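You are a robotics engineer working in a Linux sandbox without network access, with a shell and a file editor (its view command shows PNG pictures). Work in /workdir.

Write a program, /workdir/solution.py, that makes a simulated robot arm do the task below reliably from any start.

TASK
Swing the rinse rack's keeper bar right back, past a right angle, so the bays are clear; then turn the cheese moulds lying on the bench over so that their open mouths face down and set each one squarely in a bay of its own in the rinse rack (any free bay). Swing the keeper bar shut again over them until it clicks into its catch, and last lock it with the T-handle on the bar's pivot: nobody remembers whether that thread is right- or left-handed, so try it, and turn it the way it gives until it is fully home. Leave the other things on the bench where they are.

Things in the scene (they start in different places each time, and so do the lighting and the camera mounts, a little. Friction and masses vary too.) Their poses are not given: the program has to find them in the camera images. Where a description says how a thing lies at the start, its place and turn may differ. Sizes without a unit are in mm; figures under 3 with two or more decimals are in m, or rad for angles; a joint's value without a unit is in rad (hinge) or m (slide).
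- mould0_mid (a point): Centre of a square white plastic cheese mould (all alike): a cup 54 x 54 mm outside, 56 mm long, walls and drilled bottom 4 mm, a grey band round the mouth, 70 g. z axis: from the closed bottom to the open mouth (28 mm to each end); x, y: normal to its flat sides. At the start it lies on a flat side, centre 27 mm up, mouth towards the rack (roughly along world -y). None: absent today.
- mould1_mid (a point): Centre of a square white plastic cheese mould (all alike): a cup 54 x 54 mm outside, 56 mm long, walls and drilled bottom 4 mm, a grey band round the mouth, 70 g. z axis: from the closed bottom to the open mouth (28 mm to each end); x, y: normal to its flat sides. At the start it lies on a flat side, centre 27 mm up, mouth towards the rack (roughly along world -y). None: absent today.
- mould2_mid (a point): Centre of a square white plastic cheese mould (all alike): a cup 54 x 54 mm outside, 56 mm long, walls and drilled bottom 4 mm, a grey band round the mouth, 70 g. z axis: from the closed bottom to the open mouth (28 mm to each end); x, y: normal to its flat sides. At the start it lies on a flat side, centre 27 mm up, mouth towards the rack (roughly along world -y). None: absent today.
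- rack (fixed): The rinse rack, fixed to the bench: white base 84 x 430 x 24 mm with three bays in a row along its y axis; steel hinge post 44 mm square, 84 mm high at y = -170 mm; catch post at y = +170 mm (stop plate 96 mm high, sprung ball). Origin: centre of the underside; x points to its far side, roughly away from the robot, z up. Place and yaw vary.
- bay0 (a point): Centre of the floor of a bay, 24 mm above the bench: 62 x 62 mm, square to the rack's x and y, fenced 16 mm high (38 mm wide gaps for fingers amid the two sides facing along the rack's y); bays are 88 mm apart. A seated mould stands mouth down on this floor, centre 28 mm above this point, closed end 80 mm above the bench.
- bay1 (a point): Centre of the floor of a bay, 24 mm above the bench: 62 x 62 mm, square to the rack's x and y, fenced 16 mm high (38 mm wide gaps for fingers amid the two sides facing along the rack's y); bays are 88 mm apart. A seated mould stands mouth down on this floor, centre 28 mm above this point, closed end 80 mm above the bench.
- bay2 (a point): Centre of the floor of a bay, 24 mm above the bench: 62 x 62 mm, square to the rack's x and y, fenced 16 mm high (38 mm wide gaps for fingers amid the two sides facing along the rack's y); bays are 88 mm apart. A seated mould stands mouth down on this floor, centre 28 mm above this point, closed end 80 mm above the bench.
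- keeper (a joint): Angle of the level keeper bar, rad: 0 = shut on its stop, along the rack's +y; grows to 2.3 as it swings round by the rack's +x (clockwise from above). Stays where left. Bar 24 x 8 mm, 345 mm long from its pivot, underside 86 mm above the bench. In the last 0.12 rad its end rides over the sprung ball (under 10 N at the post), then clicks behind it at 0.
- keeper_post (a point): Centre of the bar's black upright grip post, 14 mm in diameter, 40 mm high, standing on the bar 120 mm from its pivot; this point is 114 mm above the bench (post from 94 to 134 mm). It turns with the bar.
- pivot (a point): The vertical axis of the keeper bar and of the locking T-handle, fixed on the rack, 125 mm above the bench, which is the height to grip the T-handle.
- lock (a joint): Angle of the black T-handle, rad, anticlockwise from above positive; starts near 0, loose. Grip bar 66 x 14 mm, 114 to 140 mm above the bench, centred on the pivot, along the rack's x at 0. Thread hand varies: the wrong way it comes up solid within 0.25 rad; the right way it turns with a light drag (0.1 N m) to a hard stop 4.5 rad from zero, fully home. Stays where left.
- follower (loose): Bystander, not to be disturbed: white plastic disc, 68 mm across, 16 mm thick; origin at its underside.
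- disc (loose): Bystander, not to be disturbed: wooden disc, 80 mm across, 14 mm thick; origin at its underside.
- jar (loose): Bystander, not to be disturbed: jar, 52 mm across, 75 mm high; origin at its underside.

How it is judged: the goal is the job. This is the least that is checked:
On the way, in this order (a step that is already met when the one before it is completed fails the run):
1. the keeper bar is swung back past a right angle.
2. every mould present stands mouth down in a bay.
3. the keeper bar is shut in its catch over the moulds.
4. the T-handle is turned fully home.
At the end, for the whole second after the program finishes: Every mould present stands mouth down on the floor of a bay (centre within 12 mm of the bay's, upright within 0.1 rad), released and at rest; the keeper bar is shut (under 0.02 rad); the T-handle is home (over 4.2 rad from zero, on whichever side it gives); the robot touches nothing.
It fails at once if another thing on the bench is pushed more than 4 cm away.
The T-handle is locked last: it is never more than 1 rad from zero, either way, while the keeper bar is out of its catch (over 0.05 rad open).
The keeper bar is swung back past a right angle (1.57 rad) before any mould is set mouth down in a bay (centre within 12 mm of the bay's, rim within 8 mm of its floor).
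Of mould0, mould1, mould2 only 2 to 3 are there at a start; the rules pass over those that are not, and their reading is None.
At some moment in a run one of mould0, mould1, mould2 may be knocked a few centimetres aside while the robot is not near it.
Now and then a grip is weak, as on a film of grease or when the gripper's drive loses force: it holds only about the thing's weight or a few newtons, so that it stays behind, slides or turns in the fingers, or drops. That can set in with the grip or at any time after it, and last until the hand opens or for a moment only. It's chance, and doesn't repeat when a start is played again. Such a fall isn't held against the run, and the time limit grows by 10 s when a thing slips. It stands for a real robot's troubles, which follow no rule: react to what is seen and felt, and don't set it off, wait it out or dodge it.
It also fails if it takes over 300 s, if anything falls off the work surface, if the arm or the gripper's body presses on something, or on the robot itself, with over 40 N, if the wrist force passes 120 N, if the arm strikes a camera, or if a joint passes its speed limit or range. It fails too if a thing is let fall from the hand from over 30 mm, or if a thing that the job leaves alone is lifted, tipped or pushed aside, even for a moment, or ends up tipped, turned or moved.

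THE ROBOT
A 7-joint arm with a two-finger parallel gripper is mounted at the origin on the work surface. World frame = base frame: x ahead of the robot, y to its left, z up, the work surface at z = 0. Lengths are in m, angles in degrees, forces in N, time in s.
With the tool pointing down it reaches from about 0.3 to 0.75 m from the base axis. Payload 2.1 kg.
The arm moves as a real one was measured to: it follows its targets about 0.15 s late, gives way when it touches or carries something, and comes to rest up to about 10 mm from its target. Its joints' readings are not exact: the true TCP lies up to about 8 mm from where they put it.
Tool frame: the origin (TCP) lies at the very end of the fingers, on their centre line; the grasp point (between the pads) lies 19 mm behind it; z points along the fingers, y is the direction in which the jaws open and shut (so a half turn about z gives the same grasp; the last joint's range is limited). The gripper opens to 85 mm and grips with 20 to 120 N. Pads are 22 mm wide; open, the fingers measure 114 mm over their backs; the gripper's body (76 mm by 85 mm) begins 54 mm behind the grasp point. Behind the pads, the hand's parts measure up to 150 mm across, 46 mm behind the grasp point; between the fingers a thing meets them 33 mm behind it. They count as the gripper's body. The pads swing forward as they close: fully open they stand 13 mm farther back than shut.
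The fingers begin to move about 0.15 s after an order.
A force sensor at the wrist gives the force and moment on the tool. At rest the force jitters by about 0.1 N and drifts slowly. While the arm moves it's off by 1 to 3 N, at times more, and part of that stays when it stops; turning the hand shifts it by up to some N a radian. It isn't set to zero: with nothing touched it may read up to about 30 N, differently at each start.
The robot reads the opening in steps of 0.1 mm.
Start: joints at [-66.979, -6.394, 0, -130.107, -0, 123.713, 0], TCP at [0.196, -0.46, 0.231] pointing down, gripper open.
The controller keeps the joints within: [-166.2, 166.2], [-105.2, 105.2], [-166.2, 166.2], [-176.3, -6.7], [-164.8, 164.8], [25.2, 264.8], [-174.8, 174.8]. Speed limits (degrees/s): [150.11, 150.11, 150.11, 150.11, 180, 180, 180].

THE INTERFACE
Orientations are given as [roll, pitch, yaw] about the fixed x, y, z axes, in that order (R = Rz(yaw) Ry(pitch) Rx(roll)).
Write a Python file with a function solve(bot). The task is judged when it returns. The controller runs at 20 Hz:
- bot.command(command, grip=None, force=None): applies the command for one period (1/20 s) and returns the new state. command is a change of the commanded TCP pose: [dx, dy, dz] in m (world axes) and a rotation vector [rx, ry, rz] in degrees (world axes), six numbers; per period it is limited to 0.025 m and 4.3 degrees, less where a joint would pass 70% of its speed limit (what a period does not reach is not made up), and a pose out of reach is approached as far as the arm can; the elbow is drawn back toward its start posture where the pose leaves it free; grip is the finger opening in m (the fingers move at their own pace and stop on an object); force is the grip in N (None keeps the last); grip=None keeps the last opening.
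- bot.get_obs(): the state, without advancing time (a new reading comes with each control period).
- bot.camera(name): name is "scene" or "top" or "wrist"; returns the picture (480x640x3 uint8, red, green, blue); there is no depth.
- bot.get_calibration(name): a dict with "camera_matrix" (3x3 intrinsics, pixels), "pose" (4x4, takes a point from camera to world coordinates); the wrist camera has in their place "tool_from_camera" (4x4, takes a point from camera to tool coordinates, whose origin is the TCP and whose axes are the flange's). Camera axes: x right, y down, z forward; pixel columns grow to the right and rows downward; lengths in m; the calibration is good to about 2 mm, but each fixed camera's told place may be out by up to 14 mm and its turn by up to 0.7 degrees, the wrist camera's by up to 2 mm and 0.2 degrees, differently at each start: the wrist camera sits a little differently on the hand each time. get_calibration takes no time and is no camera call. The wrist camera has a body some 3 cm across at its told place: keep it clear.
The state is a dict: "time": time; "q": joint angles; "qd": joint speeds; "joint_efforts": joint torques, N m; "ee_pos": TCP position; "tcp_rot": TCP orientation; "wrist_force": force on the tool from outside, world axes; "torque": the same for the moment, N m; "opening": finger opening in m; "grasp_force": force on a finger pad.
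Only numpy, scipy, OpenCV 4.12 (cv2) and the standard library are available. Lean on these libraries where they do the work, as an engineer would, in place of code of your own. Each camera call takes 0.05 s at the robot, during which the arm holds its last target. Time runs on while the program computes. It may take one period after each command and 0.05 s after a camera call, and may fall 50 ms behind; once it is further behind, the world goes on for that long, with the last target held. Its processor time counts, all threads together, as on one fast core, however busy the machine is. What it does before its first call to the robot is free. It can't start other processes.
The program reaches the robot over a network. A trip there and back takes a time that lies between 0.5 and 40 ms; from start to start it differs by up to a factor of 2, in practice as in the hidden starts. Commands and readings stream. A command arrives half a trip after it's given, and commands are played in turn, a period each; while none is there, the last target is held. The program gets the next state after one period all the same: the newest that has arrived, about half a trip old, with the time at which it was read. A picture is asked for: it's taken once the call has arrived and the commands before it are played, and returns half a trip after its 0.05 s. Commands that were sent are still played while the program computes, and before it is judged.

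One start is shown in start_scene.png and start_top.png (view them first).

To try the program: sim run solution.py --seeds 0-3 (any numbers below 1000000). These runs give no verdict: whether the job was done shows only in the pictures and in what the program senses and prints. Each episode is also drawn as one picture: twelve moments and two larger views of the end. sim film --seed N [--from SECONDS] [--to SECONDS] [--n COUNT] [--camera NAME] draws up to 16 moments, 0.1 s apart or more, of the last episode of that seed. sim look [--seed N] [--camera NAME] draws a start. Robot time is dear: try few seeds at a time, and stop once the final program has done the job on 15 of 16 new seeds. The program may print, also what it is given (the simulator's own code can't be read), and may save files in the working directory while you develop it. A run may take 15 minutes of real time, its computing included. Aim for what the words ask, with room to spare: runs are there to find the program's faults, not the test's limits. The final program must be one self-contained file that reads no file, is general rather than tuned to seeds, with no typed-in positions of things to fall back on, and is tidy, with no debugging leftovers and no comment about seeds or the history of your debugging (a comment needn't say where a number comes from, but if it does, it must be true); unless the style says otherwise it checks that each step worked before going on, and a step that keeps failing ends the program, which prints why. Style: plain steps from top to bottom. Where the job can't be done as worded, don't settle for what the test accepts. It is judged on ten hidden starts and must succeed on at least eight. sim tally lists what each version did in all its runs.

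```bash
cd /workdir; ls -la; sim --help; nproc; python3 -V
```

View /workdir/start_scene.png

View /workdir/start_top.png

```text
total 808
drwxr-xr-x  3 agent agent   4096 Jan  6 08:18 .
drwxr-xr-x 23 root  root    4096 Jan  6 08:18 ..
drwxr-xr-x  2 agent agent   4096 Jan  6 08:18 pics
-rw-r--r--  1 agent agent 448926 Jan  1  1970 start_scene.png
-rw-r--r--  1 agent agent 360699 Jan  1  1970 start_top.png
usage: sim [-h] {run,look,film,tally} ...

positional arguments:
  {run,look,film,tally}

options:
  -h, --help            show this help message and exit
4
Python 3.13.15
```

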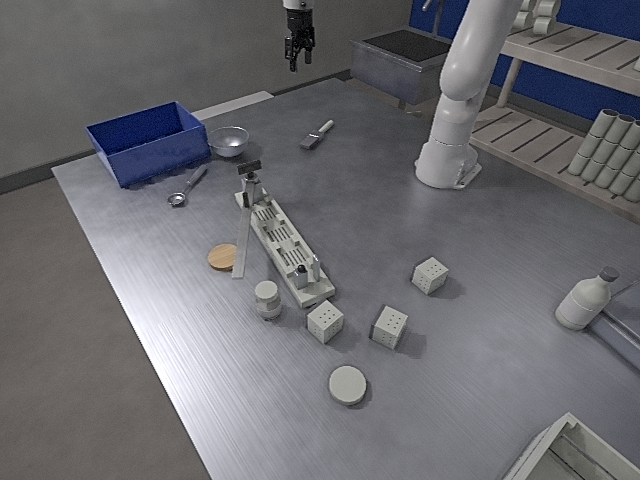

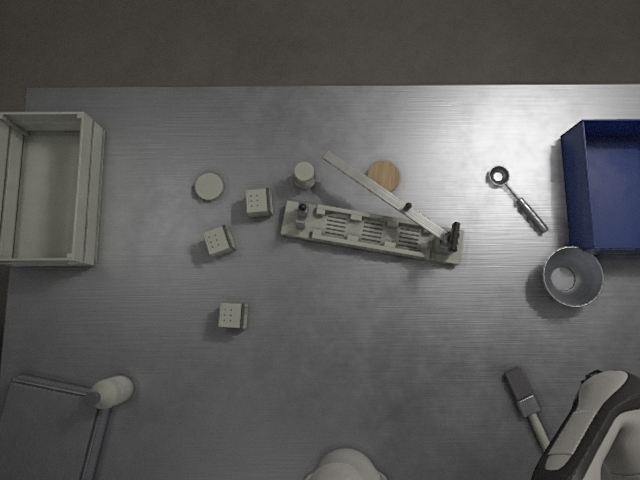

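```bash
cd /workdir; for c in run look film tally; do sim $c --help; done; ls pics; for s in 1 2 3 4 5 6; do sim look --seed $s --camera top; done; sim look --seed 1 --camera wrist; python3 -c "import cv2,scipy,numpy;print(cv2.__version__,scipy.__version__,numpy.__version__)"; pip list 2>/dev/null
```

```text
usage: sim run [-h] [--seeds SEEDS] [--film] program

positional arguments:
  program

options:
  -h, --help     show this help message and exit
  --seeds SEEDS
  --film
usage: sim look [-h] [--seed SEED] [--camera CAMERA]

options:
  -h, --help       show this help message and exit
  --seed SEED
  --camera CAMERA
usage: sim film [-h] [--seed SEED] [--from START] [--to STOP] [--n N]
                [--camera CAMERA]

options:
  -h, --help       show this help message and exit
  --seed SEED
  --from START
  --to STOP
  --n N
  --camera CAMERA
usage: sim tally [-h] [program]

positional arguments:
  program

options:
  -h, --help  show this help message and exit
picture: /workdir/pics/look_1.png
picture: /workdir/pics/look_2.png
picture: /workdir/pics/look_3.png
picture: /workdir/pics/look_4.png
picture: /workdir/pics/look_5.png
picture: /workdir/pics/look_6.png
picture: /workdir/pics/look_7.png
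4.12.0 1.16.1 2.3.5
```

```bash
cd /workdir; python3 -c "
import cv2,numpy as np
im=[cv2.imread(f'pics/look_{i}.png') for i in range(1,8)]
print([i.shape for i in im])
cv2.imwrite('m.png',np.vstack([np.hstack(im[0:2]),np.hstack(im[2:4]),np.hstack(im[4:6])]))"
```

View /workdir/m.png

View /workdir/pics/look_7.png

```text
[(480, 640, 3), (480, 640, 3), (480, 640, 3), (480, 640, 3), (480, 640, 3), (480, 640, 3), (480, 640, 3)]
```

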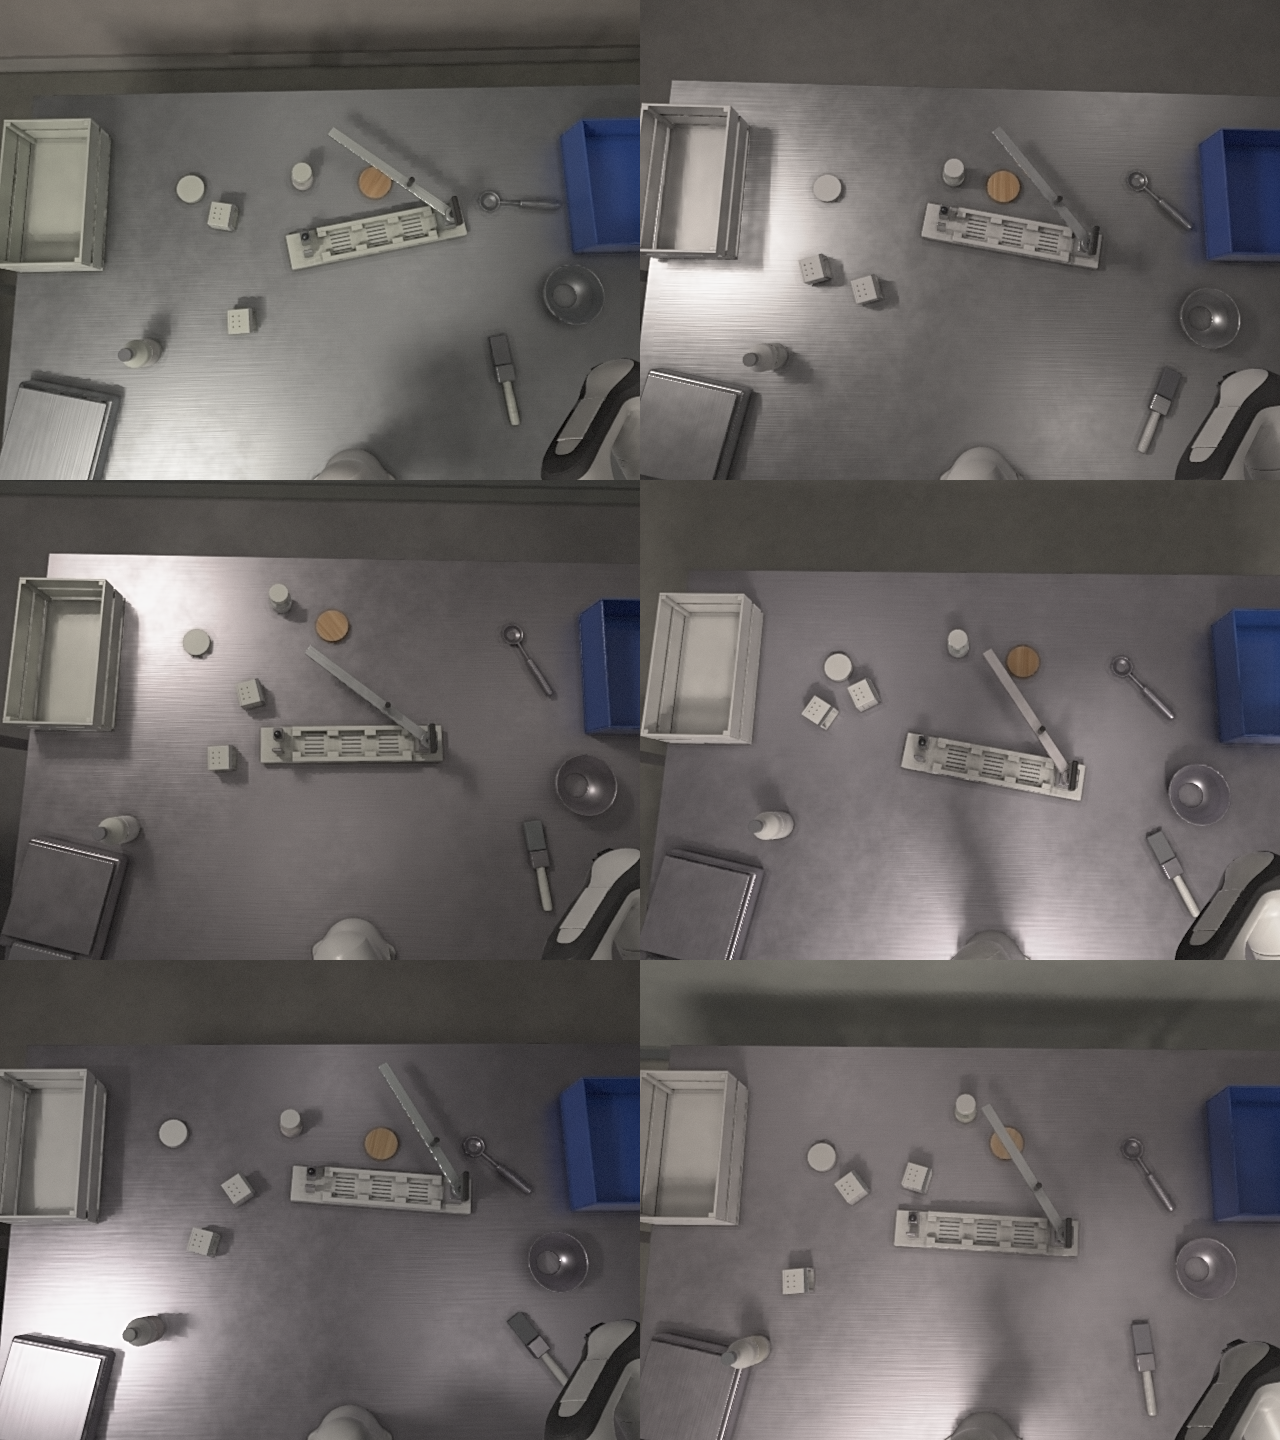

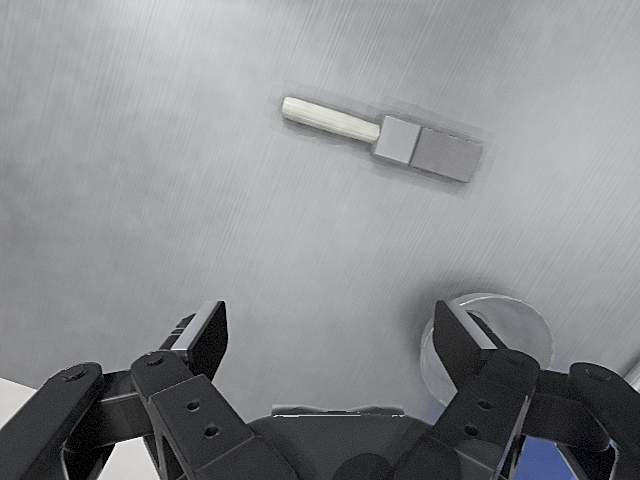

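```bash
cd /workdir; mkdir -p d; cat > explore.py <<'E'
import numpy as np, cv2, pickle, time
from scipy.spatial.transform import Rotation as Rot
np.set_printoptions(precision=4,suppress=True,linewidth=150)
def solve(bot):
    o=bot.get_obs(); print(o)
    cal={n:bot.get_calibration(n) for n in ('scene','top','wrist')}
    print(cal)
    shots=[]; log=[]
    def shot(n):
        im=bot.camera(n); shots.append((n,im,bot.get_obs()))
    shot('top');shot('scene')
    P=np.array(o['ee_pos'],float); R=Rot.from_euler('xyz',o['tcp_rot'],degrees=True)
    def move(p,r,v=0.3,w=60,grip=None):
        nonlocal P,R
        d=np.array(p)-P; rv=(r*R.inv()).as_rotvec(degrees=True)
        n=int(max(np.linalg.norm(d)/v,np.linalg.norm(rv)/w,0.3)*1.5*20)
        s=np.linspace(0,1,n+1); s=s*s*(3-2*s)
        for k in np.diff(s): log.append(bot.command(np.r_[d*k,rv*k],grip))
        P=np.array(p,float);R=r
        for i in range(12): log.append(bot.command(np.zeros(6)))
        o=log[-1]
        print(round(o['time'],2),P,np.array(o['ee_pos'])-P,(Rot.from_euler('xyz',o['tcp_rot'],degrees=True)*R.inv()).as_rotvec(degrees=True),np.round(o['q']),o['wrist_force'])
    def down(yaw,tilt=0): return Rot.from_euler('z',yaw,degrees=True)*Rot.from_euler('y',tilt,degrees=True)*Rot.from_euler('x',180,degrees=True)
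    y0=o['tcp_rot'][2]
    for p,r in [((.40,-.15,.25),down(0)),((.45,0,.3),down(0)),((.45,0,.18),down(0)),((.45,-.15,.18),down(0)),((.45,.15,.18),down(0)),((.42,.28,.2),down(0)),((.42,.28,.12),down(0)),((.45,0,.18),down(0,-40)),((.45,0,.18),down(0,30))]:
        move(p,r); shot('wrist'); shot('scene');shot('top')
    pickle.dump((cal,shots,log),open('d/ex_%d.pkl'%(abs(cal['top']['pose'][0][3])*1e6%1000),'wb'))
E
sim run explore.py --seeds 0; ls d
```

```text
seed 0: ran (18.55 s, 0.06 s of it while the program computed)
  peaks (forces smoothed over 0.04 s; joint_speed as a share of its limit): {'wrist_N': 2.32, 'joint_speed': 0.68}
  printed:
    {'time': 0.0, 'q': array([ -66.9802,   -6.4342,    0.0027, -130.1566,   -0.    ,  123.7028,    0.0026]), 'qd': array([-0.0927, -0.047 , -0.0799, -0.0197,  0.0342,  0.1752,  0.0876]), 'joint_efforts': array([ -0.0176, -26.7326,  -0.09  ,  22.9178,   0.6604,   2.4224,  -0.013 ]), 'ee_pos': array([ 0.1954, -0.4599,  0.2313]), 'tcp_rot': array([179.9997,   0.0196, -66.9802]), 'wrist_force': array([  3.7639,   7.3184, -12.2638]), 'torque': array([ 0.2242, -0.0101,  0.0608]), 'grasp_force': 0.0, 'opening': 0.085386}
    {'scene': {'camera_matrix': array([[366.9439,   0.    , 320.2307],
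           [  0.    , 366.9439, 239.4699],
           [  0.    ,   0.    ,   1.    ]]), 'pose': array([[-0.7727,  0.4476, -0.4501,  0.9041],
           [ 0.6346,  0.5602, -0.5324,  0.5143],
           [ 0.0138, -0.697 , -0.7169,  0.6892],
           [ 0.    ,  0.    ,  0.    ,  1.    ]])}, 'top': {'camera_matrix': array([[516.9065,   0.    , 320.2195],
           [  0.    , 516.9065, 234.2419],
           [  0.    ,   0.    ,   1.    ]]), 'pose': array([[-0.013 , -0.9846,  0.1745,  0.3525],
           [-0.9999,  0.0126, -0.0034,  0.0607],
           [ 0.0011, -0.1745, -0.9847,  1.2252],
           [ 0.    ,  0.    ,  0.    ,  1.    ]])}, 'wrist': {'camera_matrix': array([[346.8868,   0.    , 320.8865],
           [  0.    , 346.8868, 242.5144],
           [  0.    ,   0.    ,   1.    ]]), 'tool_from_camera': array([[-0.0001,  0.962 ,  0.2732, -0.0692],
           [-1.    , -0.0003,  0.0007,  0.0054],
           [ 0.0007, -0.2732,  0.962 , -0.1432],
           [ 0.    ,  0.    ,  0.    ,  1.    ]])}}
    2.58 [ 0.4  -0.15  0.25] [ 0.0006 -0.002  -0.0005] [-0.8531 -0.753  -0.7095] [ -33.  -21.   12. -142.    5.  122.  -24.] [  1.4892   6.4036 -12.3457]
    4.19 [0.45 0.   0.3 ] [ 0.001  -0.0019 -0.0019] [-0.2227 -1.1426  0.7199] [ -18.  -20.   16. -133.    6.  115.   -6.] [  1.6278   6.2035 -12.253 ]
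    5.61 [0.45 0.   0.18] [-0.002   0.0017 -0.0033] [0.936  1.1189 0.511 ] [ -12.  -10.   12. -142.    4.  131.   -4.] [  1.4515   6.4578 -12.1583]
    7.17 [ 0.45 -0.15  0.18] [-0.004   0.0029 -0.    ] [ 0.8291  0.2714 -1.0317] [ -17.   -7.   -2. -139.    1.  131.  -18.] [  1.3519   6.5705 -12.1667]
    9.47 [0.45 0.15 0.18] [-0.0044 -0.0039  0.0005] [-0.3294  0.3524  0.8141] [   4.   -7.   14. -139.    2.  131.   16.] [  1.4629   6.3334 -12.1405]
    10.93 [0.42 0.28 0.2 ] [-0.0003  0.0001 -0.0009] [ 1.0321 -0.6109  0.4322] [  17.   -4.   16. -133.    2.  130.   32.] [  1.4574   6.3202 -12.3433]
    12.2 [0.42 0.28 0.12] [-0.002   0.0001 -0.0036] [0.2703 1.2002 0.5084] [  22.    5.   11. -135.   -0.  139.   33.] [  1.4583   6.2791 -12.2547]
    14.41 [0.45 0.   0.18] [-0.0015 -0.0011 -0.0044] [-0.0902  1.3036 -0.7329] [ -25.  -19.   14. -173.  -38.  197.   31.] [  2.0537   6.3844 -13.3427]
    16.97 [0.45 0.   0.18] [ 0.0035 -0.003  -0.0021] [-1.1115 -4.6879  0.0608] [  23.   11.  -24. -116.    3.  101.   -2.] [  1.4003   6.1882 -11.5065]
seed 0 drawn, picture: /workdir/pics/film_1_0.png
1 run
ex_503.pkl
```

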